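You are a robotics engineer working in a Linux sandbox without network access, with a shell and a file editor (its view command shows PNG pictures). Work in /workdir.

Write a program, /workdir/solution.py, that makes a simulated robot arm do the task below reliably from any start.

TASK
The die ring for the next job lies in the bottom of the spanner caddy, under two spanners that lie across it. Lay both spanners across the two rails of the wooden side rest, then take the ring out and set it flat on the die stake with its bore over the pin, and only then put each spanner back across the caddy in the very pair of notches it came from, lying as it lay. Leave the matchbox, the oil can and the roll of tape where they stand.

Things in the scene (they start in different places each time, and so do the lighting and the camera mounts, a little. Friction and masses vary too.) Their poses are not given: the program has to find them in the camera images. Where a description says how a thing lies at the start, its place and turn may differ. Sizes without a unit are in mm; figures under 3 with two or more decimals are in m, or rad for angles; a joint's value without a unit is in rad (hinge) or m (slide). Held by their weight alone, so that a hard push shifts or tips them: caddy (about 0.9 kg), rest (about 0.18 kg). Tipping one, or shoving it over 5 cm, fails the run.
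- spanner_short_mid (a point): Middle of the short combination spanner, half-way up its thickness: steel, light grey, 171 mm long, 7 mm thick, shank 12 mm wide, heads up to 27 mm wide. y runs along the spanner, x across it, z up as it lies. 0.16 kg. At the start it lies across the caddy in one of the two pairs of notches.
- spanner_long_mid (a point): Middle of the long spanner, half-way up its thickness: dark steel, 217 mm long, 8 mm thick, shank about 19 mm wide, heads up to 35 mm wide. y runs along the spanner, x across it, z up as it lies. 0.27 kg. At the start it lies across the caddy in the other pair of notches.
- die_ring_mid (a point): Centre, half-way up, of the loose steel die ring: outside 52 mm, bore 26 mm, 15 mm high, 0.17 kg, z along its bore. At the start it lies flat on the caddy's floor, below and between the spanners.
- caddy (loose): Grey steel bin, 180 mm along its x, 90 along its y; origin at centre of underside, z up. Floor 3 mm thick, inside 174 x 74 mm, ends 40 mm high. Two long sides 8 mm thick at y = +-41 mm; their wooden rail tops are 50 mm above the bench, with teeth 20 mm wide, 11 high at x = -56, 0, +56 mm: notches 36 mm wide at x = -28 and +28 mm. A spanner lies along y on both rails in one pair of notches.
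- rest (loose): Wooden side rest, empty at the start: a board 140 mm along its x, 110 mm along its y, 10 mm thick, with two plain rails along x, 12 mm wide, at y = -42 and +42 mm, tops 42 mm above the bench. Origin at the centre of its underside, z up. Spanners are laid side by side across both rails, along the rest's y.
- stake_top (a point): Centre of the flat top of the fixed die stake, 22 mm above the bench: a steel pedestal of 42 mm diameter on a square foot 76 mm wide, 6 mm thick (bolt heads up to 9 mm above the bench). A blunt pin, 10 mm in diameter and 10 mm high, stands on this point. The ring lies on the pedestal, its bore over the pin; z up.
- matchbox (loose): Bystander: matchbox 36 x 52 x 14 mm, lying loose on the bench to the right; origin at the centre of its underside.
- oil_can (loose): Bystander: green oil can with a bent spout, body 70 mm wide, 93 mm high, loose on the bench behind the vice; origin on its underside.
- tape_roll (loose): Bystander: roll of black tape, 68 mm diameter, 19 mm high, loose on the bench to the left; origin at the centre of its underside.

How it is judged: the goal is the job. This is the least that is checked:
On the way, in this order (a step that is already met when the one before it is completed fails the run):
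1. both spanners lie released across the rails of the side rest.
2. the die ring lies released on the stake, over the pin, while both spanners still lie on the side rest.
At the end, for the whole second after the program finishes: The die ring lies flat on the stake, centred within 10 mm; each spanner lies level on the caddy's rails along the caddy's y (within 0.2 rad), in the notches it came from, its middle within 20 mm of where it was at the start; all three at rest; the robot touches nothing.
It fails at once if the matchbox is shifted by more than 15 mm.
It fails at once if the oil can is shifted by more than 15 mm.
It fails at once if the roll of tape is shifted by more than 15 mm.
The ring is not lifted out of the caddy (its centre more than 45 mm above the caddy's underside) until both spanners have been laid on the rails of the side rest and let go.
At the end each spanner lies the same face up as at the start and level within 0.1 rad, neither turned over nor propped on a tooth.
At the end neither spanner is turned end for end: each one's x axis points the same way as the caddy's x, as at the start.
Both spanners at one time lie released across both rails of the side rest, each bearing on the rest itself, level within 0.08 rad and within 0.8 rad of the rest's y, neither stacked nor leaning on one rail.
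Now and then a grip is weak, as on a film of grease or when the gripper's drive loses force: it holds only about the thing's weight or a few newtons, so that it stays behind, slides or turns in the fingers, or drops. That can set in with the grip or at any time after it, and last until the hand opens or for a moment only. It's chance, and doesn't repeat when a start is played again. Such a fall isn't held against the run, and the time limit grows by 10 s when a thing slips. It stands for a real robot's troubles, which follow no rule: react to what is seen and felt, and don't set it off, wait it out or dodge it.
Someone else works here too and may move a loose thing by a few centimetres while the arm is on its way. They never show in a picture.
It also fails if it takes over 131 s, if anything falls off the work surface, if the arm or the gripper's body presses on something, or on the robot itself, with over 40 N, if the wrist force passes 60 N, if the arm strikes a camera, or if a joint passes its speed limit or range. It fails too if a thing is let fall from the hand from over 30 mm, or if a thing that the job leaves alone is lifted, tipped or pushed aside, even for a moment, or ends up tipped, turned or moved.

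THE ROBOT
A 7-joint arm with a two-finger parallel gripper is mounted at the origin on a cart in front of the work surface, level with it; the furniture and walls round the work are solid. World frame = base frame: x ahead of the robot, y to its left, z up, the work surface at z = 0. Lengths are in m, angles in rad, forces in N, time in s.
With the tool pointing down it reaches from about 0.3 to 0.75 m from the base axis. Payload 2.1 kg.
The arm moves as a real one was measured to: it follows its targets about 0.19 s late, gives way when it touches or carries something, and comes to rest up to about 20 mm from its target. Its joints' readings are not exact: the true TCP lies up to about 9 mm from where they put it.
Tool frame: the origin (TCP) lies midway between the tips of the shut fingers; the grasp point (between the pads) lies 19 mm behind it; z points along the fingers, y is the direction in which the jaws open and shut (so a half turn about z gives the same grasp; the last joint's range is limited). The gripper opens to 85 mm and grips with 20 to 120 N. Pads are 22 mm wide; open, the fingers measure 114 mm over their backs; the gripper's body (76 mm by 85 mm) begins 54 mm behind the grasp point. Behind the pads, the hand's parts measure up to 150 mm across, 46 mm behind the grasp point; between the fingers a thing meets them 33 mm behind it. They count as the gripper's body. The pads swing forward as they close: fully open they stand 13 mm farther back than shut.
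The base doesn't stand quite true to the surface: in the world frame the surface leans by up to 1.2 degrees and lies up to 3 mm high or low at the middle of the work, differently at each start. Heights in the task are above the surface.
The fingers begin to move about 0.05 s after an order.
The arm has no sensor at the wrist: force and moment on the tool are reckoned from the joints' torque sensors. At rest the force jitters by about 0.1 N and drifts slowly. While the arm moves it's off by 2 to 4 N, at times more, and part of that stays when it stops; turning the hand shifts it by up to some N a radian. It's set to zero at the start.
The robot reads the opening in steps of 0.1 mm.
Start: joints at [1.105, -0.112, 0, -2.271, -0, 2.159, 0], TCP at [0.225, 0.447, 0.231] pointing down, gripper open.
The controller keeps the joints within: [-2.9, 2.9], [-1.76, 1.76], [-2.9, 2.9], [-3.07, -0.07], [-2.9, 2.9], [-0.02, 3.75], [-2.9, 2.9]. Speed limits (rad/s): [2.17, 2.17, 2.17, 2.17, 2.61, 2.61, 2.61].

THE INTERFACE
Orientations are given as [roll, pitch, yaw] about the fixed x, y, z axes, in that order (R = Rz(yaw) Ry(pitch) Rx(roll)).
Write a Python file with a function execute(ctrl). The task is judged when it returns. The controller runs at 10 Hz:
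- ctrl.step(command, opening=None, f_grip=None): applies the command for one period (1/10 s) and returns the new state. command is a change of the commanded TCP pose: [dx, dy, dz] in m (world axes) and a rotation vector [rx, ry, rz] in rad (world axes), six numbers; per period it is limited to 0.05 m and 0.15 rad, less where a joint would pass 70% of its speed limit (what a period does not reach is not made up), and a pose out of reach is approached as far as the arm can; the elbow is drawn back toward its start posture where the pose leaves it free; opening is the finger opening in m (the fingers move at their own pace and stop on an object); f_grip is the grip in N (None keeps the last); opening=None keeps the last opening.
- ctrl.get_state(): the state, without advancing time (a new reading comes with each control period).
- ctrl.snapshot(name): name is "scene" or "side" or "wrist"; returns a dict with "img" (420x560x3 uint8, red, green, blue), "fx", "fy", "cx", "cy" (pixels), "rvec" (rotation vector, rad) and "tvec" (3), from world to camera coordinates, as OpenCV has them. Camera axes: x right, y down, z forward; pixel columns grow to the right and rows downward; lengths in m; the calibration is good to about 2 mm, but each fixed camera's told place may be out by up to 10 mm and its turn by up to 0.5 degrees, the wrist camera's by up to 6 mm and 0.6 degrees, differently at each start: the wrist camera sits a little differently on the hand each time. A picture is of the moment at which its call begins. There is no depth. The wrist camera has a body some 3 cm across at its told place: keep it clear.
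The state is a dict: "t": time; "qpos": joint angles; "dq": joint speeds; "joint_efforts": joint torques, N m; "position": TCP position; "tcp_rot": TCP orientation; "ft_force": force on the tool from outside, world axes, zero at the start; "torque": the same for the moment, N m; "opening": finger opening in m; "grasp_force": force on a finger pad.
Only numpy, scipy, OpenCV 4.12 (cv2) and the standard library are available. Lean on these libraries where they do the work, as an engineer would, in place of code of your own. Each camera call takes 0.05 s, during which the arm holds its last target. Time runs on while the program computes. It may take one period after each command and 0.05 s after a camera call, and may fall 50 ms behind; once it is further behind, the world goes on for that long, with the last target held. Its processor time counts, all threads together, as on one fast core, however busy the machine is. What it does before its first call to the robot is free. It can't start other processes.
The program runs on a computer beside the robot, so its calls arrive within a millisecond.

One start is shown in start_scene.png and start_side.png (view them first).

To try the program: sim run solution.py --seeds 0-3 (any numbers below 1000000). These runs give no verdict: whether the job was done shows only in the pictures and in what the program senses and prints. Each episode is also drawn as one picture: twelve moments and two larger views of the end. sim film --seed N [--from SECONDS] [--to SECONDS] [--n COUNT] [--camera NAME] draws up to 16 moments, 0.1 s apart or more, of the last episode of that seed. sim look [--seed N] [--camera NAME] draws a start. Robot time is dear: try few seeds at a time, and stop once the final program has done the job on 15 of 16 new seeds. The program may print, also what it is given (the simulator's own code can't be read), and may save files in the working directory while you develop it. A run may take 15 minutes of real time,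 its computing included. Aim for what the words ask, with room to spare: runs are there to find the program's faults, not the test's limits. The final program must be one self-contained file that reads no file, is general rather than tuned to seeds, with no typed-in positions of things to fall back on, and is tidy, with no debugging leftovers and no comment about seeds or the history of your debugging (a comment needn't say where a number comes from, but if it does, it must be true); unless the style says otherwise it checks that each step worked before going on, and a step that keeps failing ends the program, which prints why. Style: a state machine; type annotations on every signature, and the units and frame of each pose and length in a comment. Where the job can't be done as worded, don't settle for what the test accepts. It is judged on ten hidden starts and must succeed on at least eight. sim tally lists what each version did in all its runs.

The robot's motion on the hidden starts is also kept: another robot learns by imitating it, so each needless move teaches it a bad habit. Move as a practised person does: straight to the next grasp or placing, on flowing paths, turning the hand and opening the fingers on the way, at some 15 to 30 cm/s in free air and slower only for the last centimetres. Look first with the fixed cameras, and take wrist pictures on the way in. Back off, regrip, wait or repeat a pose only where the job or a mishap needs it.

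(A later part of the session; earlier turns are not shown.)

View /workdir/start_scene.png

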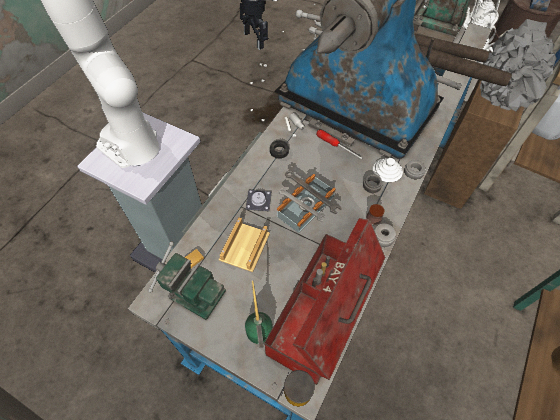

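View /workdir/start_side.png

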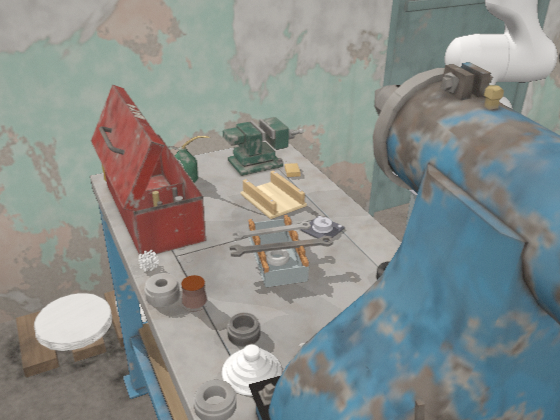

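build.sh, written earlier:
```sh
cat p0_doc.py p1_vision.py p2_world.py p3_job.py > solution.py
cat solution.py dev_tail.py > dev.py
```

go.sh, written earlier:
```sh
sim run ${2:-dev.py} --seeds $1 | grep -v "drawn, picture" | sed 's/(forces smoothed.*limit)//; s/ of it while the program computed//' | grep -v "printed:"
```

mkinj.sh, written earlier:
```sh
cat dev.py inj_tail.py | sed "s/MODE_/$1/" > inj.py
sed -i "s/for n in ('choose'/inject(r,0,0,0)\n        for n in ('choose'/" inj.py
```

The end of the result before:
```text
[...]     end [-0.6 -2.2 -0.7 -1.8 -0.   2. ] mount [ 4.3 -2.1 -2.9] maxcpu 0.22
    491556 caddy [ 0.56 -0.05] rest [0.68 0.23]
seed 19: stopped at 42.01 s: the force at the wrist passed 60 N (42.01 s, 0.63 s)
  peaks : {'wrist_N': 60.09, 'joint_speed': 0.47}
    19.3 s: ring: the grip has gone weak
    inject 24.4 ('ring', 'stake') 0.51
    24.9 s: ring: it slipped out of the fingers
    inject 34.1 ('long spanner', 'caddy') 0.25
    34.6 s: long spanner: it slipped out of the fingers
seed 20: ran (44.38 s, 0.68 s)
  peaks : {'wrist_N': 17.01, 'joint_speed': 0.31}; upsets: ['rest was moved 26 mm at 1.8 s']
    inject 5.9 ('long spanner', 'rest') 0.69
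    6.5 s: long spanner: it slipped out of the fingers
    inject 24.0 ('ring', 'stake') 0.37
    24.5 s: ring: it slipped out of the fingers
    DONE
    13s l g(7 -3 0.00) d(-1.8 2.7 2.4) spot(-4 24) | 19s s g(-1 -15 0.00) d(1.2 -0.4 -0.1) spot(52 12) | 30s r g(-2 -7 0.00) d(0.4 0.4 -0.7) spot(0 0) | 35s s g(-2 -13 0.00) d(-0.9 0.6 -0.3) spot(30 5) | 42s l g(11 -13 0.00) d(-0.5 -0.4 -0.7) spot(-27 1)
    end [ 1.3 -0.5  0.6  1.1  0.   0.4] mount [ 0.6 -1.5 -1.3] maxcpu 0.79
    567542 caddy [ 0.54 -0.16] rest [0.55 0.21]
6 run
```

```bash
cd /workdir && cat p3_job.py
```

```bash
cd /workdir && cat p2_world.py
```

```bash
cd /workdir && cat p1_vision.py
```

```bash
cd /workdir && cat dev_tail.py inj_tail.py go.sh mkinj.sh build.sh an.py ed.py; sim tally | tail -30
```

```text


# ------------------------------------------------------------- state machine

class State(Enum):
    CHOOSE = auto()     # pick the next part and where it goes
    REACH = auto()      # bring the open fingers round it
    GRIP = auto()
    CARRY = auto()      # take it across and lower it until it touches
    PUT_BACK = auto()   # the grip is weak: set it down again where it lay
    RELEASE = auto()
    CHECK = auto()      # rise and see that it lies as it should
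    FIND = auto()       # look for a part that is not where it was thought to be
    LEAVE = auto()
    DONE = auto()


GRASP = np.array([[0.0, 1, 0], [1, 0, 0], [0, 0, -1]])   # tool axes in a part's frame: jaws along its x
GRIP_FORCE = 70.0      # N
GRIP_DEPTH = 0.015     # m from the fingertips to a spanner's middle
FINGER_ROOM = 0.018    # m by which the fingers may stand off the middle between two rails
WEAK_GRIP = 30.0       # N
MAX_LEAN = 0.7         # rad by which the hand may lean to level a part that has turned in it
MAX_TRIES = 5          # for one part and one destination
STATE_TIME = 9.0       # s that one move may take


class Job:
    """Moves the spanners to the rest, the ring to the stake, and the spanners home again."""

    def __init__(self, ctrl: Any) -> None:
        self.ctrl, self.arm = ctrl, Arm(ctrl)
        self.mount = self.arm.tool.inv() @ View(ctrl.snapshot("wrist")).told   # told camera, tool frame
        self.first_scene = View(ctrl.snapshot("scene"))
        self.world = World(self.first_scene)
        self.mount_errors: list[Array] = []   # true camera in the told one: x, y, z (m), rotation vector (rad)
        self.looked_at = -np.inf              # time of the last wrist picture, s
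        self.view_tool = self.arm.tool        # tool pose in that picture, world frame
        self.part, self.target = self.world.ring, self.world.stake   # the move in hand
        self.grasp = flat(0, 0, 0)            # tool pose in the part's frame, m
        self.holding, self.held_width = False, 0.0   # m between the pads
        self.picked_at = flat(0, 0, 0)        # tool pose at the last grip, world frame, m
        self.source: Fixture | None = None    # what the part lay on then
        self.spot = flat(0, 0, 0)             # where the part is to lie, target's frame, m
        self.tries: Counter[tuple[str, str]] = Counter()

    def run(self) -> None:
        handlers: dict[State, Callable[[], State]] = {
            State.CHOOSE: self.choose, State.REACH: self.reach, State.GRIP: self.grip,
            State.CARRY: self.carry, State.PUT_BACK: self.put_back, State.RELEASE: self.release,
            State.CHECK: self.check, State.FIND: self.find, State.LEAVE: self.leave}
        state = State.CHOOSE
        while state is not State.DONE:
            state = handlers[state]()

    def mishap(self, what: str, then: State) -> State:
        """Count a failed step against the present move, and end the job if it keeps failing."""
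        print(f"{self.arm.now:.1f} s: {self.part.name}: {what}")
        self.tries[self.part.name, self.target.name] += 1
        if self.tries[self.part.name, self.target.name] >= MAX_TRIES:
            raise Abort(f"the {self.part.name} could not be laid on the {self.target.name}: {what}")
        return then

    # -- looking

    def wrist_view(self) -> View | None:
        """A wrist picture with the hand masked out; None while the camera's mount is still being measured."""
        shot, arm = self.ctrl.snapshot("wrist"), self.arm
        self.looked_at = arm.now
        if len(self.mount_errors) < 3:
            view = View(shot)
            match = find_hand(view, view.told @ self.mount.inv(), arm.opening)
            if match.score > 0.6:
                error = self.mount.inv() @ match.pose.inv() @ view.told
                self.mount_errors.append(np.concatenate([error.p, rotvec_of(error.R)]))
            if not self.mount_errors:
                return None
        error = np.median(self.mount_errors, 0)
        view = View(shot, Pose(turn(error[3:]), error[:3]))
        self.view_tool = view.told @ self.mount.inv()
        return view.behind(self.view_tool.apply(solid) for solid in hand_solids(arm.opening))

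    def look(self, fixture: Fixture | None, parts: Sequence[Part]) -> None:
        """Take a wrist picture and update a fixture and parts from it."""
        view, world, now = self.wrist_view(), self.world, self.arm.now
        if view is None:
            return
        held = self.part if self.holding else None
        if held is not None:
            self.track_held(view)
            view = view.behind(held.solids())
        if fixture is not None:
            world.track_fixture(view, fixture, now, held, wanted=True)
        for part in parts:
            if part.support is None or part.support.seen_at == now:
                world.track_part(view, part, now)
                if part.home is None and part.seen_at == now and part.support is world.caddy:
                    part.home = world.caddy.pose.inv() @ part.pose

    def picture_due(self) -> bool:
        return self.arm.now - self.looked_at > 0.2

    def track_held(self, view: View) -> None:
        """Follow the part's place between the fingers, where it may slide and turn."""
        part, world = self.part, self.world
        part.pose = self.view_tool @ self.grasp.inv()
        if part.is_ring and self.source is world.caddy and self.view_tool.p[2] < self.picked_at.p[2] + 0.05:
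            return   # the caddy's rail still hides it
        # Fit in a frame at the pads whose x is the jaws' direction: the pads fix all but y, z and the turn about x.
        pads = Pose(self.view_tool.R @ GRASP, part.pose.p)
        within = pads.inv() @ part.pose
        slack = np.array([0.001, 0.003, 0.003, 0.06, 0.005, 0.01])

        def attempt(start: Pose, reaches: Sequence[int]) -> Match:
            points, tangents = part.shape.outline(start @ within, view)
            return fit_edges(view, within.apply(points), tangents @ within.R.T, Cue.EDGE, start, slack, reaches)

        match = attempt(pads, (6, 4, 3))
        if match.score < 0.45:
            starts = [pads @ Pose(turn([angle, 0, 0]), np.array([0, 0, drop]))
                      for angle in (-0.45, -0.3, -0.15, 0, 0.15, 0.3, 0.45) for drop in (0, -0.007)]
            rough = max((attempt(start, (12, 5)) for start in starts), key=lambda m: m.total)
            other = attempt(rough.pose, (4, 3))
            match = other if other.total > match.total + 0.25 else match
        if world.convincing(part, match):
            part.pose, part.seen_at = match.pose @ within, self.arm.now
            seen = self.view_tool.inv() @ part.pose
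            # Depth and pitch are known best from the grip: they are taken from the picture only after a clear slip.
            known = self.grasp.inv()
            if abs(seen.p[2] - known.p[2]) < 0.004 and (known.inv() @ seen).tilt < 0.08:
                seen = Pose(known.R, np.array([*seen.p[:2], known.p[2]]))
            self.grasp = seen.inv()

    def fresh(self, thing: Fixture | Part, age: float = 0.8) -> bool:
        """Whether the wrist camera has seen a thing within the last `age` s."""
        return self.arm.now - thing.seen_at < age

    # -- planning

    def plan_rest_spot(self, part: Part) -> Pose:
        """A place (rest frame, m) for a spanner that leaves room for the hand, the other spanner and the ring."""
        world = self.world
        rest, stake = world.rest.pose, world.stake.pose
        above_stake = posts(circle(*stake.p[:2], 0.032, 16), stake.p[2], stake.p[2] + 0.055)
        obstacles = np.vstack([world.obstacles([world.rest] + world.parts), above_stake])
        xs, ys = np.meshgrid(np.linspace(-0.052, 0.052, 14), np.linspace(-0.024, 0.024, 9), indexing="ij")
        toward_caddy = np.sign(rest.inv().apply(world.caddy.pose.p)[0])
        ends_swapped = (rest.R[:, 0] @ world.caddy.pose.R[:, 0]) * np.cos((part.home or flat(0, 0, 0)).yaw) < 0

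        def costs(spanner: Part) -> Array:
            z = spanner.seat(world.rest)
            width, length, height = spanner.size / 2
            swept = np.array([[0, 0, width, length, -height, 0.05]])
            room = clearance([rest @ flat(x, y, z) for x, y in zip(xs.flat, ys.flat)], swept, obstacles)
            hands = [rest @ flat(x, np.clip(y, -FINGER_ROOM, FINGER_ROOM), z - GRIP_DEPTH, np.pi / 2)
                     for x, y in zip(xs.flat, ys.flat)]
            room_for_hand = clearance(hands, hand_boxes(spanner.opening), obstacles)
            tight = np.maximum(0.018 - room, 0) ** 2 + np.maximum(0.022 - room_for_hand, 0) ** 2
            tight += 0.3 * np.array([tailstock_overlaps(hand.p).max() for hand in hands]) ** 2
            return tight.reshape(xs.shape) + 0.1 * ys ** 2 + 0.02 * (xs - 0.016 * toward_caddy) ** 2

        other = world.spanners[1 - world.spanners.index(part)]
        cost = costs(part)
        if other.support is world.rest:
            lying = rest.inv() @ other.pose
            gap = np.abs(xs - lying.p[0]) - 0.1 * abs(np.sin(lying.yaw))
            cost += 10 * np.maximum(0.052 - gap, 0) ** 2
        else:
            crowding = 10 * np.maximum(0.055 - np.abs(xs[:, :1] - xs[:, 0]), 0) ** 2
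            cost += (crowding + costs(other).min(1)).min(1)[:, None]
        if self.holding:
            fingers = ys + self.grasp.p[1] * (-1 if ends_swapped else 1)
            cost += 100 * np.maximum(np.abs(fingers) - FINGER_ROOM, 0) ** 2 + 0.01 * (xs - self.spot.p[0]) ** 2
        best = cost.argmin()
        return flat(xs.flat[best], ys.flat[best], part.seat(world.rest), np.pi * ends_swapped)

    def plan_home_spot(self, part: Part) -> Pose:
        """Where a spanner lay (caddy frame, m), kept a few mm off the teeth."""
        home, notch = part.home, np.sign(part.home.p[0]) * 0.028
        straight = np.pi * (np.cos(home.yaw) < 0)
        skew = np.clip(wrap(home.yaw - straight), -0.04, 0.04)
        play = 0.018 - part.neck / 2 - 0.045 * abs(skew) - 0.005
        x = notch + np.clip(home.p[0] - notch, -play, play)
        fingers = self.grasp.p[1] * np.cos(straight) if self.holding else 0.0
        y = np.clip(home.p[1] + fingers, -FINGER_ROOM, FINGER_ROOM) - fingers
        return flat(x, y, part.seat(self.world.caddy), straight + skew)

    def roomiest_yaw(self, at: Array, preferred: float, opening: float, without: Sequence[Fixture | Part]) -> float:
        """The tool yaw (rad) near `preferred` that leaves the hand room with its TCP `at` (world frame, m)."""
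        yaws = preferred + np.arange(-10, 11) * 0.15
        room = clearance([flat(*at, yaw) for yaw in yaws], hand_boxes(opening), self.world.obstacles(without))
        return yaws[np.argmin(np.maximum(0.012 - room, 0) + 0.002 * np.abs(yaws - preferred))]

    def plan_spot(self) -> None:
        """Set where the part is to lie on the target."""
        world, part = self.world, self.part
        if self.target is world.rest:
            self.spot = self.plan_rest_spot(part)
        elif self.target is world.caddy:
            self.spot = self.plan_home_spot(part)
        else:
            at = world.stake.pose.p + [0, 0, STAKE_TOP]
            yaw = self.roomiest_yaw(at, self.arm.tool.yaw, part.opening, [part, world.stake])
            in_hand = wrap(self.grasp.yaw)
            self.spot = flat(0, 0, part.seat(world.stake), yaw - in_hand - world.stake.pose.yaw)

    def plan_grasp(self) -> None:
        """Set the tool's pose in the part's frame."""
        world, part = self.world, self.part
        tips = pad_setback(part.neck)
        if part.is_ring:
            depth = RING_HEIGHT / 2 - 0.002 + tips
            across = world.caddy.pose.yaw + np.pi / 2 if part.support is world.caddy else 0.0
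            yaw = self.roomiest_yaw(part.pose.p - [0, 0, depth], across, part.opening, [part, world.stake])
            self.grasp = Pose(turn([0, 0, yaw - part.pose.yaw]) @ DOWN, np.array([0, 0, -depth]))
            return
        depth = np.clip(part.pose.p[2] - world.bench_height(part.pose.p) + 0.002, 0.004, GRIP_DEPTH)
        goal = self.target.pose @ self.spot
        facing = min((GRASP, turn([0, 0, np.pi]) @ GRASP),
                     key=lambda R: max(abs(Pose(pose.R @ R, pose.p).yaw) for pose in (part.pose, goal)))
        # Near the middle, but with the fingers clear of the rails both here and where it is to lie.
        offsets = np.linspace(-0.04, 0.04, 21)
        grasps = [Pose(facing, np.array([0, offset, -depth])) for offset in offsets]
        obstacles, boxes = world.obstacles([part]), hand_boxes(part.opening)
        cost = 0.1 * np.abs(offsets)
        for pose in (part.pose, goal):
            hands = [pose @ grasp for grasp in grasps]
            cost += np.maximum(0.009 - clearance([flat(*hand.p, hand.yaw) for hand in hands], boxes, obstacles), 0)
        self.grasp = grasps[cost.argmin()]

    def safe_height(self, goal: Pose) -> float:
        """TCP height (m, world) from which the hand, and what it holds, can go straight across to `goal`."""
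        world, part, arm = self.world, self.part, self.arm
        boxes, hanging = hand_boxes(part.opening), 0.0
        if self.holding:
            corners = self.grasp.inv().apply(box([0, 0, 0], part.size / 2)) @ DOWN
            low, high = corners.min(0), corners.max(0)
            boxes = np.vstack([boxes, [*((low + high)[:2] / 2), *((high - low)[:2] / 2), low[2], high[2]]])
            hanging = max(0.0, -low[2])
        path = np.linspace(arm.reference, to_vector(goal), 16)
        obstacles = world.obstacles(world.fixtures + world.parts)
        bench = max(world.caddy.pose.p[2], world.rest.pose.p[2])
        for height in (CADDY_TOOTH + 0.012, TOOLBOX_TOP + 0.012):
            room = clearance([flat(x, y, bench + height + hanging, yaw) for x, y, _, _, _, yaw in path],
                             boxes, obstacles)
            if room.min() > min(0.012, room[0] - 0.002, room[-1] - 0.002):
                return bench + height + hanging
        return bench + VICE_TOP + 0.015 + hanging

    # -- states

    def choose(self) -> State:
        world = self.world
        self.target = world.caddy if world.lies_on(world.ring, world.stake) else world.rest
        waiting = [part for part in world.spanners if not world.lies_on(part, self.target)]
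        if waiting:
            self.part = min(waiting, key=lambda part: (part.support is not None,
                                                       np.linalg.norm(part.pose.p - self.arm.tool.p)))
        elif self.target is world.rest:
            self.part, self.target = world.ring, world.stake
        else:
            return State.LEAVE
        return State.REACH

    def reach(self) -> State:
        world, part, arm = self.world, self.part, self.arm
        tolerance = np.array([0.003, 0.003] if part.is_ring else [0.005, 0.003])
        planned_for, started, waiting_since = None, arm.now, arm.now
        while arm.now - started < STATE_TIME:
            if planned_for is None or np.linalg.norm(part.pose.p - planned_for) > 0.008:
                planned_for = part.pose.p
                if not part.is_ring:
                    self.plan_spot()
                self.plan_grasp()
                safe = self.safe_height(part.pose @ self.grasp)
            goal = to_vector(part.pose @ self.grasp)
            low = arm.reference[2] < safe - 0.005
            near = np.linalg.norm(goal[:2] - arm.actual[:2])
            located = part.seen_at > started and (low or self.fresh(part))
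            opening = part.opening if near < 0.03 or arm.actual[2] > safe - 0.02 else None
            arm.step(arm.arc(goal, safe, tolerance, located, arm.headroom(goal, 0.025)), opening)
            if low and near < 0.02 and arm.velocity[2] <= 0 and (arm.bump()[2] > 8.0 or arm.squeeze > 2.5):
                arm.halt()
                if arm.actual[2] - goal[2] < 0.008 and self.grasp.p[2] > -0.011:
                    # The fingertips are on what it lies on: grip from just above that.
                    middle = arm.actual[2] + pad_setback(arm.opening) + part.size[2] / 2
                    depth = part.size[2] / 2 - 0.001 + pad_setback(part.neck)
                    part.pose = part.pose.shifted([0, 0, middle - part.pose.p[2]])
                    self.grasp = Pose(self.grasp.R, np.array([*self.grasp.p[:2], -depth]))
                    return State.GRIP
                return self.mishap("the fingers met something on the way down", State.FIND)
            if located and abs(arm.actual[2] - goal[2]) < 0.0025 and arm.miss(goal, tolerance) < 1.5:
                return State.GRIP
            if located or near > 0.03:
                waiting_since = arm.now
            elif arm.now - waiting_since > 1.2:
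                return self.mishap("it is not where it was", State.FIND)
            settled = abs(arm.opening - part.opening) < 0.001 or self.mount_errors
            if self.picture_due() and settled and arm.reference[2] > goal[2] + 0.012:
                unseen = [other for other in world.spanners if other.home is None and other is not part]
                self.look(part.support, [part] + unseen)
        return self.mishap("the hand did not get to it", State.FIND)

    def grip(self) -> State:
        part, arm = self.part, self.arm
        goal, before = to_vector(part.pose @ self.grasp), np.inf
        for _ in range(12):
            arm.step((goal - arm.reference) * 4.0, 0.0, GRIP_FORCE, touching=arm.squeeze > 1.0)
            if before - arm.opening < 0.0006 and (arm.squeeze > 0.3 * GRIP_FORCE or arm.opening < 0.002):
                break
            before = arm.opening
        if abs(arm.opening - part.neck) > 0.005:
            return self.mishap(f"the fingers closed to {arm.opening * 1000:.0f} mm", State.FIND)
        # The pads centre the part between them and square it up; along them it stays where it was.
        along, _, depth = arm.tool.inv().apply(part.pose.p)
        self.grasp = Pose(self.grasp.R.T, np.array([along, 0.0, depth])).inv()
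        self.holding, self.held_width = True, arm.opening
        self.picked_at, self.source, part.support = arm.tool, part.support, None
        return State.CARRY

    def carry(self) -> State:
        world, part, target, arm = self.world, self.part, self.target, self.arm
        tolerance = np.array([0.0025, 0.0025] if part.is_ring else [0.005, 0.002])
        planned_for, planned_grasp, registered, blocked, started = None, self.grasp, False, 0, arm.now
        while arm.now - started < STATE_TIME:
            turned = (planned_grasp.inv() @ self.grasp).tilt > 0.06
            if planned_for is None or turned or np.linalg.norm(target.pose.p - planned_for) > 0.012:
                planned_for, planned_grasp, registered = target.pose.p, self.grasp, False
                self.plan_spot()
                safe = self.safe_height(target.pose @ self.spot @ self.grasp)
            goal = to_vector(target.pose @ self.spot @ self.grasp)
            goal[3:5] = np.clip(goal[3:5], -MAX_LEAN, MAX_LEAN)
            near = np.linalg.norm(goal[:2] - arm.actual[:2])
            above = arm.actual[2] - goal[2]
            low = near < 0.02 and arm.reference[2] < safe - 0.005
            located = target.seen_at > started and (low or self.fresh(target))
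            pressed, height = goal - [0, 0, 0.003, 0, 0, 0], arm.actual[2]
            arm.step(arm.arc(pressed, safe, tolerance, located, arm.headroom(goal, 0.015)),
                     touching=low and above < 0.005)
            over_source = np.linalg.norm(arm.reference[:2] - self.picked_at.p[:2]) < 0.006
            if arm.opening < self.held_width - 0.005:
                self.holding = False
                part.pose = (self.picked_at if over_source else arm.tool) @ self.grasp.inv()
                part.support = self.source if over_source else target if near < 0.01 else None
                return self.mishap("it slipped out of the fingers", State.FIND)
            if arm.squeeze < WEAK_GRIP and over_source and not low:
                return self.mishap("the grip has gone weak", State.PUT_BACK)
            above = arm.actual[2] - goal[2]
            pushed = arm.bump()[2] > (4.0 if above < 0.005 else 7.0)
            stalled = height - arm.actual[2] < 0.0008 and arm.actual[2] - arm.reference[2] > 0.003
            leeway = 0.007 + 0.003 * self.tries[part.name, target.name]
            if low and (above < 0.0005 or (above < 0.004 and stalled) or (above < leeway and pushed)):
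                arm.halt()
                return State.RELEASE
            blocked = blocked + 1 if low and stalled and arm.reference[2] < goal[2] else 0
            if low and (pushed or blocked > 4):
                arm.halt()
                if above < leeway:
                    return State.RELEASE
                self.rise(safe + 0.01)
                return self.mishap("it came down on something", State.CARRY)
            if self.picture_due() and (near > 0.02 or above > 0.012):
                self.look(target, [])
                if target is world.rest and not registered and target.seen_at == arm.now:
                    world.register(View(self.ctrl.snapshot("scene")), target)
                    self.plan_spot()
                    planned_for, registered = target.pose.p, True
        return self.mishap(f"it did not get onto the {target.name}", State.CARRY)

    def put_back(self) -> State:
        part, arm = self.part, self.arm
        goal, started = to_vector(self.picked_at), arm.now
        arm.halt()
        while arm.now - started < 3.0:
            arm.step(arm.arc(goal, goal[2], np.array([0.003, 0.003]), True, 0.0))
            if arm.opening < self.held_width - 0.005:
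                break
            if arm.now - started > 0.25 and (arm.actual[2] < goal[2] + 0.003 or arm.bump()[2] > 7.0):
                break
        arm.halt()
        in_place = arm.opening > self.held_width - 0.005 and arm.actual[2] < goal[2] + 0.004
        part.pose, part.support = self.picked_at @ self.grasp.inv(), self.source
        self.open_fingers()
        return State.GRIP if in_place else State.FIND

    def open_fingers(self) -> None:
        """Let go, with the arm standing still."""
        for _ in range(15):
            self.arm.step(np.zeros(6), self.part.opening, touching=True)
            if self.arm.opening > self.part.neck + 0.006:
                self.holding = False
                return
        raise Abort("the fingers do not open")

    def release(self) -> State:
        self.part.pose, self.part.support = self.arm.tool @ self.grasp.inv(), self.target
        self.open_fingers()
        return State.CHECK

    def check(self) -> State:
        world, part, arm = self.world, self.part, self.arm
        started, top = arm.now, self.target.pose.p[2] + CADDY_TOOTH + 0.012 + arm.headroom(arm.reference, 0.03)
        lying = [other for other in world.spanners if other is not part and other.support is self.target]
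        while arm.now - started < 1.6:
            self.climb(top)
            if arm.now - started > 0.25 and self.picture_due():
                self.look(self.target, [part] + lying)
                if part.seen_at > started and world.lies_on(part, self.target):
                    return State.CHOOSE
        return self.mishap(f"it does not lie right on the {self.target.name}", State.FIND)

    def climb(self, height: float) -> None:
        """One period straight up toward a TCP height (m, world frame)."""
        arm = self.arm
        arm.step(np.array([0, 0, arm.approach_speed(max(height - arm.reference[2], 0.0), arm.CLIMB), 0, 0, 0]))

    def rise(self, height: float) -> None:
        """Go straight up to a TCP height (m, world frame)."""
        started = self.arm.now
        while self.arm.actual[2] < height - 0.008 and self.arm.now - started < STATE_TIME:
            self.climb(height)

    def find(self) -> State:
        world, part, arm = self.world, self.part, self.arm
        started = arm.now
        around = part.pose
        for far in (False, True):
            if far:
                around = self.find_in_scene()
            # From here the wrist camera sees the place past the open fingers.
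            heading = np.clip(arm.actual[5], -0.5, 0.5)
            place = flat(*around.p[:2], world.bench_height(around.p), heading).apply(np.array([0.03, 0, 0.13]))
            place[1] -= tailstock_overlaps(place).max()
            goal, safe = np.array([*place, 0, 0, heading]), place[2] - 0.055
            began = arm.now
            while arm.now - began < 4.0 and np.abs(arm.actual - goal)[:3].max() > 0.012:
                wide = arm.actual[2] > safe - 0.015
                arm.step(arm.arc(goal, safe, np.ones(2), False, arm.headroom(goal, 0.055)),
                         0.08 if wide else part.opening)
                if part.support is not None and arm.now - started > 0.4 and self.picture_due():
                    self.look(part.support, [part])
                    if part.seen_at > started + 0.4:
                        return State.CHOOSE
            arm.step(np.zeros(6))
            view = self.wrist_view()
            if view is None:
                raise Abort("the fingers are not to be seen in the wrist picture")
            for fixture in world.fixtures:
                world.track_fixture(view, fixture, arm.now, part, wanted=True)
            for turns in self.turn_ranges():
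                match = world.hunt(view, part, around, turns, (0.11, 0.13), 0.002)
                if match and match.seen > 0.5 and match.total > 1.15 and world.convincing(part, match):
                    arm.step(np.zeros(6))
                    world.settle(part, match.pose, arm.now)
                    return State.CHOOSE
        return self.mishap("it is not to be seen", State.FIND)

    def turn_ranges(self) -> list[Array]:
        """Turns (rad) from the part's last heading at which to look for it, the likely ones first."""
        if self.part.is_ring:
            return [np.zeros(1)]
        return [np.arange(-0.6, 0.61, 0.05), np.arange(0.65, 2 * np.pi - 0.6, 0.05)]

    def find_in_scene(self) -> Pose:
        """The likeliest pose (world frame) of the part among what has changed in the scene camera's view."""
        world, part = self.world, self.part
        scene = View(self.ctrl.snapshot("scene"))
        changed = np.uint8(np.abs(scene.rgb - self.first_scene.rgb).max(2) > 12)
        scene.clear = cv2.dilate(changed, np.ones((13, 13), np.uint8))
        scene.pose = scene.pose.shifted(world.scene_offset)
        turns = np.zeros(1) if part.is_ring else np.arange(-1.5, 1.6, 0.1)
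        centre = flat(*World.WORK_CENTRE, 0.0, part.pose.yaw)
        match = world.hunt(scene, part, centre, turns, World.WORK_REACH, 0.003)
        return match.pose if match else part.pose

    def leave(self) -> State:
        self.rise(self.world.caddy.pose.p[2] + CADDY_TOOTH + 0.012 + self.arm.headroom(self.arm.reference, 0.03))
        return State.DONE


def execute(ctrl: Any) -> None:
    try:
        Job(ctrl).run()
        print("done: the ring is on the stake and both spanners are back in their notches")
    except Abort as reason:
        print(f"stopped: {reason}")
```

```text


# --------------------------------------------------------------- world model

class Abort(Exception):
    """The job cannot go on; the message says why."""


@dataclass(eq=False)
class Fixture:
    """Caddy, rest or stake."""
    name: str
    shape: Shape
    pose: Pose                    # underside centre, world frame, m
    seen_at: float = -np.inf      # time of the last wrist picture that showed it, s


@dataclass(eq=False)
class Part:
    """A spanner or the ring."""
    name: str
    shape: Shape
    size: Array                   # width (x), length (y) and height (z), m
    neck: float                   # width between the pads, m
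    opening: float                # finger opening with which it is approached, m
    pose: Pose = flat(0, 0, 0)    # its middle, world frame, m
    support: Fixture | None = None
    misses: int = 0               # wrist pictures in a row that should have shown it and did not
    home: Pose | None = None      # where a spanner lay at the start, caddy frame, m
    seen_at: float = -np.inf      # time of the last wrist picture that showed it, s

    @property
    def is_ring(self) -> bool:
        return self.shape is RING

    def solids(self) -> list[Array]:
        """Corners (world frame, m) of convex pieces that cover it."""
        if self.is_ring:
            return [self.pose.apply(Prism(circle(0, 0, RING_WIDTH / 2), -RING_HEIGHT / 2, RING_HEIGHT / 2).corners())]
        width, length, height = self.size / 2
        heads = [box([0, end * 0.87 * length, 0], [width, 0.13 * length, height]) for end in (-1, 1)]
        return [self.pose.apply(piece) for piece in [box([0, 0, 0], [self.neck / 2, length, height])] + heads]

    def seat(self, fixture: Fixture) -> float:
        """Height (m) of its middle above the underside of a fixture on which it lies."""
        if self.is_ring:
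            return self.size[2] / 2 + {CADDY: CADDY_FLOOR, REST: REST_BOARD, STAKE: STAKE_TOP}[fixture.shape]
        return self.size[2] / 2 + {CADDY: CADDY_RAIL, REST: REST_RAIL, STAKE: PIN_TOP}[fixture.shape]


def posts(points: Array, low: float | Array, high: float | Array) -> Array:
    """Obstacles as upright line segments, one row each: x, y, lowest z, highest z (m)."""
    return np.column_stack([points[:, :2], np.broadcast_to(low, len(points)), np.broadcast_to(high, len(points))])


def clearance(frames: Sequence[Pose], boxes: Array, obstacles: Array) -> Array:
    """Least distance (m) from boxes to posts, for each of a list of level frames (world, m).

    A box is a row of its x and y centre, x and y half size, lowest and highest z; m, in those frames.
    """
    origins = np.array([frame.p for frame in frames], np.float32)
    headings = np.exp(-1j * np.array([frame.yaw for frame in frames])).astype(np.complex64)
    near = obstacles[cKDTree(origins[:, :2]).query(obstacles[:, :2])[0] < 0.15].astype(np.float32)
    local = ((near[:, 0] + 1j * near[:, 1]) - (origins[:, :1] + 1j * origins[:, 1:2])) * headings[:, None]
    least = np.full(len(frames), 1.0)
    for x, y, half_x, half_y, low, high in boxes.astype(np.float32):
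        gaps = (np.abs(local.real - x) - half_x, np.abs(local.imag - y) - half_y,
                np.maximum(near[:, 2] - origins[:, 2:] - high, origins[:, 2:] + low - near[:, 3]))
        # Inside a box the distance counts negative, so that a deeper overlap is worse.
        distance = (np.sqrt(sum(np.maximum(gap, 0) ** 2 for gap in gaps))
                    + np.minimum(np.maximum(np.maximum(gaps[0], gaps[1]), gaps[2]), 0))
        least = np.minimum(least, distance.min(1, initial=1.0))
    return least


def hand_boxes(opening: float) -> Array:
    """Boxes (see `clearance`) round the downward hand, about the TCP with z up."""
    tips = pad_setback(opening)
    return np.array([[0, 0, 0.011, opening / 2 + 0.008, tips, 0.03],             # pads
                     [0, 0, 0.014, opening / 2 + 0.015, tips + 0.018, 0.06],     # fingers
                     [0, 0, 0.020, opening / 2 + 0.035, tips + 0.042, 0.12],     # links
                     [0, 0, 0.020, 0.064 + opening / 8, 0.062, 0.12],            # knuckles
                     [0, 0, 0.038, 0.043, 0.073, 0.30],                          # body
                     [-0.067, 0, 0.02, 0.02, 0.12, 0.30]])                       # wrist camera


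def blobs(mask: Array, least: int) -> list[Array]:
    """Outlines (pixels) of the patches of a mask that cover at least `least` pixels, largest first."""
    closed = cv2.morphologyEx(mask.astype(np.uint8), cv2.MORPH_CLOSE, np.ones((3, 3), np.uint8))
    outlines = cv2.findContours(closed, cv2.RETR_EXTERNAL, cv2.CHAIN_APPROX_NONE)[0]
    large = sorted((c for c in outlines if cv2.contourArea(c) >= least), key=cv2.contourArea, reverse=True)
    return [outline[:, 0].astype(float) for outline in large]


def fixture_solid(shape: Shape, pose: Pose) -> Array:
    """Corners (world frame, m) of a convex cover of a fixture at `pose`."""
    half_x, half_y, top = np.abs(shape.upper).max(0)
    return pose.apply(box([0, 0, top / 2], [half_x, half_y, top / 2]))


class World:
    """What is known of the bench. Poses are in the world frame as the wrist camera measures it."""
    WORK_CENTRE, WORK_REACH = (0.55, 0.0), (0.21, 0.32)   # the arm's reach on the bench, world x and y, m
    LOOSE_SLACK = np.array([0.006, 0.006, 0.008, 0.12, 0.08, 0.06])   # see `fit_edges`
    GOOD = 0.6                                            # share of an outline that makes a match

    def __init__(self, scene: View) -> None:
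        self.caddy = self.find_fixture(scene, "caddy", CADDY, np.pi)
        others = scene.behind([fixture_solid(CADDY, self.caddy.pose)])
        self.rest = self.find_fixture(others, "rest", REST, np.pi)
        others = others.behind([fixture_solid(REST, self.rest.pose)])
        brightest = scene.rgb.max(2)
        coloured = np.uint8(brightest - scene.rgb.min(2) > 0.3 * brightest + 4)
        plain = others.without(cv2.morphologyEx(coloured, cv2.MORPH_OPEN, np.ones((3, 3), np.uint8)))
        self.stake = self.find_fixture(plain, "stake", STAKE, np.pi / 2)
        others = others.behind([fixture_solid(STAKE, self.stake.pose)])
        self.fixtures = [self.caddy, self.rest, self.stake]
        self.spanners = [
            Part("long spanner", spanner_shape(0.217, 0.008), np.array([0.035, 0.217, 0.008]), 0.017, 0.044),
            Part("short spanner", spanner_shape(0.171, 0.007), np.array([0.027, 0.171, 0.007]), 0.012, 0.040)]
        self.ring = Part("ring", RING, np.array([RING_WIDTH, RING_WIDTH, RING_HEIGHT]), 0.049, 0.074)
        self.parts = self.spanners + [self.ring]
        self.find_parts(scene)
        self.bystanders = self.find_bystanders(scene, others)   # posts, as the scene camera places them
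        self.scene_offset = np.zeros(3)                         # wrist camera's world minus the scene camera's, m
        self.level = np.zeros(3)                                # the bench's lean as a rotation vector, rad

    # -- the first look, with the scene camera

    def find_fixture(self, scene: View, name: str, shape: Shape, symmetry: float) -> Fixture:
        """Scan the bench for a fixture that looks the same after a turn of `symmetry` rad."""
        guess = flat(*self.WORK_CENTRE, 0.0, -np.pi / 2)   # so that its y points away from the robot
        turns = np.array(sorted(np.arange(-symmetry / 2, symmetry / 2, 0.13), key=abs))
        for some in (turns[:7], turns, turns, turns) if symmetry > 2 else (turns,) * 4:
            score, pose = search(scene, shape, guess, self.WORK_REACH, some, 0.004)[0]
            match = fit(scene, shape, pose, np.array([0.005, 0.005, 1e-4, 1e-4, 1e-4, 0.1]))
            if score > 0.25 and match.total > 2 * self.GOOD:
                return Fixture(name, shape, match.pose)
            if len(some) == len(turns):
                scene = scene.behind([fixture_solid(shape, pose)])
        raise Abort(f"the {name} is not to be seen on the bench")

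    def find_parts(self, scene: View) -> None:
        """Which spanner lies in which notches, and which way round; the ring lies between them."""
        def best(part: Part, x: float, yaw: float) -> tuple[float, Pose]:
            guess = self.caddy.pose @ flat(x, 0, part.seat(self.caddy), yaw)
            return search(scene, part.shape, guess, (0.016, 0.012), (-0.05, 0, 0.05), 0.002)[0]

        options = [[best(part, side * x, yaw) for part, x in zip(self.spanners, (0.028, -0.028))]
                   for side in (-1, 1) for yaw in (0.0, np.pi)]
        for part, (_, pose) in zip(self.spanners, max(options, key=lambda pair: pair[0][0] + pair[1][0])):
            part.pose, part.support = pose, self.caddy
        self.ring.pose, self.ring.support = self.caddy.pose @ flat(0, 0, self.ring.seat(self.caddy)), self.caddy

    def find_bystanders(self, scene: View, others: View) -> Array:
        """Posts round the things near the work: toolbox, vice, oil can, tape and small clutter."""
        red, green, blue = cv2.split(scene.rgb)
        (x, y), (half_x, half_y) = self.WORK_CENTRE, self.WORK_REACH
        bench = scene.silhouette([box([x + 0.06, y - 0.04, 0.06], [half_x + 0.08, half_y + 0.08, 0.06])]) > 0
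        reds = blobs(bench & (red > 1.3 * green) & (green < 1.3 * blue + 4), 2000)
        greens = blobs(bench & (green > 1.12 * red + 2) & (green > 1.02 * blue), 60)
        if not reds or not greens:
            raise Abort("the toolbox and the oil can are not to be seen")
        greens.sort(key=lambda outline: scene.on_plane(outline, 0.04)[:, 0].mean())
        can = scene.on_plane(np.array([cv2.minEnclosingCircle(np.float32(greens.pop()))[0]]), 0.035)[0]
        rising = Pose(turn([0, -SPOUT_RISE, 0]), np.array([*can, SPOUT_ROOT]))
        spout = search(scene, SPOUT, rising, (0.008, 0.008), np.arange(0, 2 * np.pi, 0.1), 0.002)[0][1]
        tube = spout.apply(np.outer(np.linspace(0.02, SPOUT_LENGTH, 10), [1, 0, 0]))
        found = [posts(scene.on_plane(reds[0][::3], TOOLBOX_TOP), 0, TOOLBOX_TOP),
                 posts(circle(*can, CAN_RADIUS, 20), 0, CAN_TOP),
                 posts(tube, tube[:, 2] - 0.01, tube[:, 2] + 0.01)]
        found += [posts(scene.on_plane(outline[::3], VICE_TOP), 0, VICE_TOP) for outline in greens]
        free = bench & (cv2.erode(others.clear, np.ones((5, 5))) > 0)
        black = scene.rgb.max(2) < 0.4 * np.median(green[free])
        for mask, top in ((scene.channels[..., 0] > 0.18, CLUTTER_TOP), (black, TAPE_TOP)):
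            patches = blobs(cv2.morphologyEx(np.uint8(free & mask), cv2.MORPH_OPEN, np.ones((4, 4))), 60)
            found += [posts(scene.on_plane(outline[::3], top), 0, top) for outline in patches if len(outline) < 100]
        return np.vstack(found)

    def register(self, scene: View, fixture: Fixture) -> None:
        """Line the scene camera's world up with the wrist camera's on a fixture that both see now."""
        guess = self.levelled(fixture.pose.shifted(-self.scene_offset), np.zeros(3))
        guess = guess.shifted([0, 0, -guess.p[2]])
        score, pose = search(scene, fixture.shape, guess, (0.04, 0.04), [0.0], 0.003)[0]
        if score > 0.25:
            match = fit(scene, fixture.shape, pose, np.array([0.005, 0.005, 1e-4, 1e-4, 1e-4, 0.02]))
            self.scene_offset = fixture.pose.p - match.pose.p

    # -- following things with the wrist camera

    @staticmethod
    def levelled(pose: Pose, level: Array) -> Pose:
        """The pose with its heading and origin kept, lying on a plane that leans by `level` (rad)."""
        return Pose(turn(level) @ turn([0, 0, pose.yaw]), pose.p)

    def track_fixture(self, view: View, fixture: Fixture, now: float, held: Part | None, wanted: bool) -> None:
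        """Update a fixture and what lies on it; one that is `wanted` is searched for if it has moved."""
        view = view.behind(solid for part in self.spanners if part.seen_at > 0 for solid in part.solids())
        guess = self.levelled(fixture.pose, self.level)
        if sample(view.clear, view.project(guess.apply(fixture.shape.upper)), cv2.INTER_NEAREST).mean() < 0.3:
            return
        lean = 0.003 if fixture is self.stake else 0.02
        known = fixture.seen_at > 0
        slack = np.array([0.005, 0.005, 0.002 if known else 0.008, lean, lean, 0.05])
        match = fit(view, fixture.shape, guess, slack)
        if match.score < self.GOOD + 0.15 and (wanted or not known):
            pose = search(view, fixture.shape, guess, (0.055, 0.055), np.arange(-3, 4) * 0.07, 0.003)[0][1]
            other = fit(view, fixture.shape, fit(view, fixture.shape, pose, slack).pose, slack)
            match = max(match, other, key=lambda m: m.score)
        if match.score < self.GOOD or match.seen < 0.3:
            return
        motion = match.pose @ fixture.pose.inv()
        for part in self.parts:
            if part.support is fixture and part is not held:
                part.pose = motion @ part.pose
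        if not any(other.seen_at > 0 for other in self.fixtures):
            self.shift_unseen(fixture, match.pose.p - fixture.pose.p)
        if fixture is not self.stake and match.seen > 0.5:
            self.level += 0.5 * (np.cross([0, 0, 1], match.pose.R[:, 2]) - self.level)
        fixture.pose, fixture.seen_at = match.pose, now

    def shift_unseen(self, first: Fixture, offset: Array) -> None:
        """The first close look shows the scene camera's error (m, world frame): pass it on to the rest."""
        self.scene_offset = offset
        for thing in self.fixtures + self.parts:
            if thing is not first and getattr(thing, "support", None) is not first:
                thing.pose = thing.pose.shifted(offset)

    def unobstructed(self, view: View, part: Part) -> View:
        """The view without the spanners and rails that may hide a part."""
        solids = [solid for other in self.spanners if other is not part and other.pose.p[2] > part.pose.p[2] + 0.005
                  for solid in other.solids()]
        if part.is_ring and part.support is self.caddy:
            solids += [self.caddy.pose.apply(prism.corners()) for prism in CADDY.prisms]
        return view.behind(solids)

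    def convincing(self, part: Part, match: Match) -> bool:
        """Whether a match shows the part; a spanner's heads are faint against the bench, its shank is not."""
        if part.is_ring:
            return match.seen > 0.35 and match.score > 0.4 and match.total > 1.0
        return match.seen > 0.35 and match.across_x > 0.55 and match.across_y > 0.35

    def track_part(self, view: View, part: Part, now: float) -> None:
        """Update a part that is not in the hand, searching round its last place if it has moved."""
        view = self.unobstructed(view, part)
        guess, slack = part.pose, self.LOOSE_SLACK * 0.5
        if part.support is not None:
            local = part.support.pose.inv() @ part.pose
            guess = part.support.pose @ flat(*local.p[:2], part.seat(part.support), local.yaw)
< truncated lines 250-263 >
...(self, view: View, part: Part, around: Pose, turns: Array, reach: Sequence[float],
             cell: float) -> Match | None:
        """The best match for a part that may lie at any height or slant within `reach` m of `around` (world)."""
        others = [other for other in self.parts if other is not part and other.is_ring == part.is_ring]
        view = view.behind(solid for other in others if not other.misses for solid in other.solids())
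        bench = self.bench_height(around.p)
        matches = []
        for height in (0.0, 0.024, 0.047):
            guess = self.levelled(around, self.level).shifted([0, 0, bench + height + part.size[2] / 2 - around.p[2]])
            found = search(view, part.shape, guess, reach, turns, cell)[:3]
            while part.is_ring and len(found) < 3:   # other round things may outscore it
                taken = view.behind(replace(part, pose=pose).solids()[0] for _, pose in found)
                found += search(taken, part.shape, guess, reach, turns, cell)
            for _, pose in found:
                slants = [[0.3 * k, 0, 0] for k in (-1, 0, 1)] + [[0, 0.3 * k, 0] for k in (-1, 1) if part.is_ring]
                for slant in slants if height else [[0, 0, 0]]:
                    start = pose @ Pose(turn(slant), np.zeros(3))
                    rough = fit(view, part.shape, start, self.LOOSE_SLACK, (10, 6))
                    matches.append(fit(view, part.shape, rough.pose, self.LOOSE_SLACK))
        matches.sort(key=lambda m: -m.total * min(m.seen + 0.3, 1.0))
        return next((match for match in matches if self.supported(part, match.pose)), None)

    def supported(self, part: Part, pose: Pose) -> bool:
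        """Whether a part could lie at `pose` (world frame); a look-alike of another size seems to float or sink."""
        bench = self.bench_height(pose.p)
        local = flat(*pose.p, pose.yaw).inv()
        obstacles = self.obstacles([part])
        under = np.all(np.abs(local.apply(obstacles[:, :3])[:, :2]) < part.size[:2] / 2 + 0.006, 1)
        highest = obstacles[under & (obstacles[:, 3] < bench + 0.08), 3].max(initial=bench)
        if np.all(np.abs(self.rest.pose.inv().apply(pose.p)[:2]) < (0.07, 0.055)):
            highest = max(highest, bench + REST_BOARD)
        slack = 0.008 + 0.5 * RING_WIDTH * np.sin(pose.tilt) * part.is_ring
        return bench - 0.008 < pose.p[2] - part.size[2] / 2 < highest + slack

    def settle(self, part: Part, pose: Pose, now: float) -> None:
        """Take a part as found at `pose` (world frame), and work out what it lies on."""
        part.pose, part.seen_at, part.misses, part.support = pose, now, 0, None
        for fixture in self.fixtures:
            local = fixture.pose.inv() @ pose
            inside = np.all(np.abs(local.p[:2]) < np.abs(fixture.shape.upper).max(0)[:2])
            if inside and abs(local.p[2] - part.seat(fixture)) < 0.004 and local.tilt < 0.08:
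                part.support = fixture

    def bench_height(self, at: Array) -> float:
        """Height (m) of the bench near a point (world frame), from the fixtures standing on it."""
        places = np.array([fixture.pose.p for fixture in self.fixtures])
        weights = np.array([1.0 if fixture.seen_at > 0 else 0.01 for fixture in self.fixtures])
        return float(np.average(places[:, 2], weights=weights / (np.sum((places - at)[:, :2] ** 2, 1) + 0.002)))

    # -- what lies where, and what is in the way

    def lies_on(self, part: Part, fixture: Fixture) -> bool:
        """Whether a part lies as the job wants it on the rest, on the stake, or at home on the caddy."""
        if part.support is not fixture or part.misses > 1:
            return False
        local = fixture.pose.inv() @ part.pose
        x, y, _ = local.p
        if fixture is self.stake:
            return np.hypot(x, y) < 0.008
        slope = np.tan(local.yaw)
        crossings = x + slope * (y - np.array([-0.042, 0.042]))   # x at which it crosses each rail
        if fixture is self.rest:
            return abs(slope) < 0.5 and abs(y) < 0.036 and np.abs(crossings).max() < 0.066
        notch = np.sign(part.home.p[0]) * 0.028
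        return (abs(wrap(local.yaw - part.home.yaw)) < 0.15 and np.linalg.norm(local.p - part.home.p) < 0.013
                and np.abs(crossings - notch).max() < 0.0195 - part.neck / 2)

    def obstacles(self, without: Sequence[Fixture | Part]) -> Array:
        """Posts (world frame, m) for everything on the bench but the things named."""
        found = [self.bystanders + self.scene_offset[[0, 1, 2, 2]]]

        def add(pose: Pose, polygon: Array, low: float, high: float) -> None:
            points = pose.apply(at_height(along_edges(polygon, 0.008)[0], 0.0))
            found.append(posts(points, points[:, 2] + low, points[:, 2] + high))

        if self.caddy not in without:
            add(self.caddy.pose, rectangle(0, 0, 0.0885, 0.041), 0, 0.04)
            for y in (-0.041, 0.041):
                add(self.caddy.pose, rectangle(0, y, 0.09, 0.004), 0, CADDY_TOOTH)
        if self.rest not in without:
            add(self.rest.pose, rectangle(0, 0, 0.07, 0.055), 0, REST_BOARD)
            for y in (-0.042, 0.042):
                add(self.rest.pose, rectangle(0, y, 0.07, 0.006), 0, REST_RAIL)
        if self.stake not in without:
            add(self.stake.pose, rectangle(0, 0, 0.038, 0.038), 0, 0.009)
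            add(self.stake.pose, circle(0, 0, 0.021, 12), 0, PIN_TOP)
        for part in self.parts:
            if part not in without:
                add(part.pose, part.shape.prisms[0].polygon[::4 if part.is_ring else 1],
                    -part.size[2] / 2, part.size[2] / 2)
        return np.vstack(found)


# ----------------------------------------------------------------------- arm

DOWN = np.diag([1.0, -1.0, -1.0])          # the tool's orientation when it points down with yaw 0
TAILSTOCK_TIP = np.array([0.545, 0.247])   # world x and y, m; it hangs 0.44 m above the bench


def to_vector(tool: Pose) -> Array:
    """Tool pose -> x, y, z (m) and roll, pitch, yaw (rad, zero when pointing down); world frame."""
    return np.concatenate([tool.p, Rotation.from_matrix(tool.R @ DOWN).as_euler("xyz")])


def to_pose(vector: Array) -> Pose:
    """The inverse of `to_vector`."""
    return Pose(Rotation.from_euler("xyz", vector[3:]).as_matrix() @ DOWN, vector[:3].copy())


def joint_axes(joints: Array) -> tuple[Array, Array]:
    """Directions of the joint axes and points (m) on them, world frame, for joint angles in rad."""
    links = [(0, 0.333, 0), (0, 0, -1), (0, 0.316, 1), (0.0825, 0, 1), (-0.0825, 0.384, -1), (0, 0, 1),
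             (0.088, 0.107, 1)]   # a and d in m, alpha in quarter turns (modified Denavit-Hartenberg)
    frames = list(itertools.accumulate(
        (Pose(turn([alpha * np.pi / 2, 0, 0]), np.array([a, 0, 0])) @ flat(0, 0, d, angle)
         for (a, d, alpha), angle in zip(links, joints)), Pose.__matmul__))
    return np.array([frame.R[:, 2] for frame in frames]), np.array([frame.p for frame in frames])


def tailstock_overlaps(tcp: Array) -> Array:
    """How far (m) the wrist's top and the forearm's end must move to the right to pass beside the tailstock.

    The lathe tailstock is furniture whose cone hangs over the left of the bench at the height of the
    wrist. `tcp` is the position (world frame, m) of the downward hand.
    """
    outward = tcp[:2] / np.linalg.norm(tcp[:2])
    places = np.array([tcp[:2], tcp[:2] - 0.088 * outward + 0.085 * np.array([-outward[1], outward[0]])])
    x, y = (places - TAILSTOCK_TIP).T
    return np.maximum(y + 0.072 - 7.0 * x ** 2, 0.0)


def duck(tcp: Array) -> float:
    """The lean (rad, about world x) that keeps the wrist off the tailstock with the TCP at `tcp` (world, m)."""
    level_with_it = np.clip((tcp[2] - 0.043) / 0.04, 0.0, 1.0)
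    return float(min(level_with_it * tailstock_overlaps(tcp)[0] / 0.318, 0.4))   # the wrist's top is 0.318 m up


class Arm:
    """Follows a smooth reference pose and cancels the arm's sag and friction. Vectors as in `to_vector`."""
    LEVER = np.array([1, 1, 0, 0.3, 0.3, 0.3])      # weighs turns (rad) against sideways travel (m)
    SPEED, CLIMB, SINK = 0.27, 0.20, 0.14           # m/s
    BRAKE, PUSH = 0.45, 0.9                         # m/s^2
    LAG = np.array([0.225, 0.19, 0.225, 0.20, 0.22, 0.19])          # s behind its target, by axis
    JOINT_STIFFNESS = np.diag([40.0, 30, 50, 25, 35, 25, 10])      # N m/rad
    FLANGE_STIFFNESS = np.diag([1070.0] * 3 + [72.0] * 3)          # N/m and N m/rad
    FRICTION = np.array([0.5, 2.4, 0.0, 1.8, 0.45, 1.5, 2.0])      # N m made up for, by joint

    def __init__(self, ctrl: Any) -> None:
        self.ctrl = ctrl
        self.read(ctrl.get_state())
        self.reference, self.sent = self.actual.copy(), self.actual.copy()
        self.velocity = np.zeros(6)
        self.lean = 0.0               # rad about world x, added to the reference
        self.sliding = np.zeros(7)    # which way each joint last ran, -1 to 1
        self.bias = np.zeros(6)       # where the arm comes to rest, minus its target
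        self.stray = np.zeros(6)      # the part of the present error that the bias does not yet cancel
        self.period = 0.1             # length of the last cycle, s
        self.targets = deque([(self.now, self.reference.copy())], maxlen=8)
        self.forces = deque([self.force], maxlen=8)

    def read(self, state: dict[str, Any]) -> None:
        self.now, self.joints = state["t"], np.array(state["qpos"])
        self.tool = Pose(Rotation.from_euler("xyz", state["tcp_rot"]).as_matrix(), np.array(state["position"]))
        self.actual = to_vector(self.tool)
        self.force = np.array(state["ft_force"])   # N, world frame
        self.opening, self.squeeze = state["opening"], state["grasp_force"]

    def friction_lead(self, travel: Array) -> Array:
        """How far the target must lead to overcome the joints' friction, as the reference moves by `travel`."""
        axes, points = joint_axes(self.joints)
        flange = np.hstack([np.cross(axes, points[-1] - points), axes]).T
        tcp = np.hstack([np.cross(axes, self.tool.p - points), axes @ turn([0, 0, self.actual[5]])]).T
        self.sliding = np.clip(self.sliding + np.linalg.pinv(tcp) @ travel / 0.005, -1, 1)
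        stiffness = self.JOINT_STIFFNESS + flange.T @ self.FLANGE_STIFFNESS @ flange
        return tcp @ np.linalg.solve(stiffness, self.FRICTION * self.sliding)

    def step(self, velocity: Array, opening: float | None = None, grip: float | None = None,
             touching: bool = False) -> None:
        """One control period toward a reference velocity; while `touching`, the height is left uncorrected."""
        change = velocity - self.velocity
        limit = self.PUSH * self.period
        change[2] = np.clip(change[2], -limit, limit)
        change[self.LEVER > 0] *= min(1.0, limit / (np.linalg.norm(change * self.LEVER) + 1e-9))
        self.velocity += change
        self.reference += self.velocity * self.period
        self.lean += np.clip(duck(self.reference[:3]) - self.lean, -0.08, 0.1)
        target, last, before = self.reference - self.bias, self.sent, self.now
        target[3:5] += self.lean * np.array([np.cos(target[5]), -np.sin(target[5])])
        self.sent = target + self.friction_lead(target - self.targets[-1][1])
        command = [*(self.sent - last)[:3], *rotvec_of(to_pose(self.sent).R @ to_pose(last).R.T)]
        self.read(self.ctrl.step(command, opening, grip))
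        self.period = float(np.clip(0.5 * (self.period + self.now - before), 0.1, 0.14))
        self.targets.append((self.now, target))
        self.forces.append(self.force)
        times, targets = zip(*self.targets)
        expected = [np.interp(self.now - lag + np.array([-0.07, 0, 0.07]), times, axis).mean()
                    for lag, axis in zip(self.LAG, np.transpose(targets))]
        self.stray = self.actual - expected - self.bias
        self.bias += 0.35 * self.stray * (self.LEVER > 0 if touching else 1)

    def halt(self) -> None:
        """Stop the reference where the arm is."""
        self.reference[:3], self.velocity = self.actual[:3], np.zeros(6)

    def approach_speed(self, distance: float, top: float) -> float:
        """Speed (m/s) from which the reference can stop within `distance` (m)."""
        lag = self.BRAKE * self.period / 2
        return min(top, np.sqrt(2 * self.BRAKE * max(distance, 0.0) + lag ** 2) - lag, 0.9 * distance / self.period)

    def headroom(self, goal: Array, wanted: float) -> float:
        """How far (m) above the safe height to travel to `goal`: as `wanted`, but less near the tailstock."""
        overlap = max(tailstock_overlaps(place).max() for place in (self.reference, goal))
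        return max(wanted - overlap, min(wanted, 0.008))

    def miss(self, goal: Array, tolerance: Array) -> float:
        """Sideways error that the arm is heading for, in units of the tolerance (tool x and y, m)."""
        error = goal - self.reference - self.stray
        sideways = turn([0, 0, -goal[5]])[:2, :2] @ error[:2]
        return float(np.linalg.norm([*(sideways / tolerance), *(error[3:] / 0.05)]))

    def arc(self, goal: Array, safe: float, tolerance: Array, may_descend: bool, headroom: float) -> Array:
        """Velocity on an arch to `goal`: up past the TCP height `safe` (m, world), across, and down.

        It travels `headroom` m above `safe`, and sinks below `safe` only when it `may_descend` and is lined up.
        """
        error = (goal - self.reference) * (self.LEVER > 0)
        distance, z = np.linalg.norm(error * self.LEVER), self.reference[2]
        speed = self.approach_speed(distance, self.SPEED if may_descend or distance > 0.1 else 0.6 * self.SPEED)
        heading_for = min(z, self.actual[2] + 0.25 * max(self.velocity[2], 0.0))
        if distance > 0.02:
            speed *= np.clip((heading_for - safe + 0.008) / 0.012, 0.0, 1.0)
        velocity = error * speed / (distance + 1e-9)
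        cruise = safe + headroom
        if distance > 0.07 or not may_descend or (distance > 0.02 and z < safe):
            if z < cruise:
                velocity[2] = self.approach_speed(cruise - z, self.CLIMB)
            else:
                velocity[2] = -min(self.SINK, (z - cruise) / (max(distance - 0.04, 0.0) / self.SPEED + 0.4))
            return velocity
        floor = goal[2] + np.clip((self.miss(goal, tolerance) - 1) / 2, 0, 1) * max(safe - goal[2], 0.0)
        if distance > 0.008:
            sink = (z - safe) / (np.sqrt(2 * (distance - 0.008) / self.BRAKE) + 0.15)
        else:
            sink = max(3.5 * (z - floor), self.approach_speed(z - floor, 0.035))
        velocity[2] = -np.clip(sink, -0.02 if z < goal[2] else 0.0, self.SINK)
        return velocity

    def bump(self) -> Array:
        """The force (N, world frame) above what was felt over the last periods."""
        return self.force - np.median(list(self.forces)[:-1] or [self.force], 0)
```

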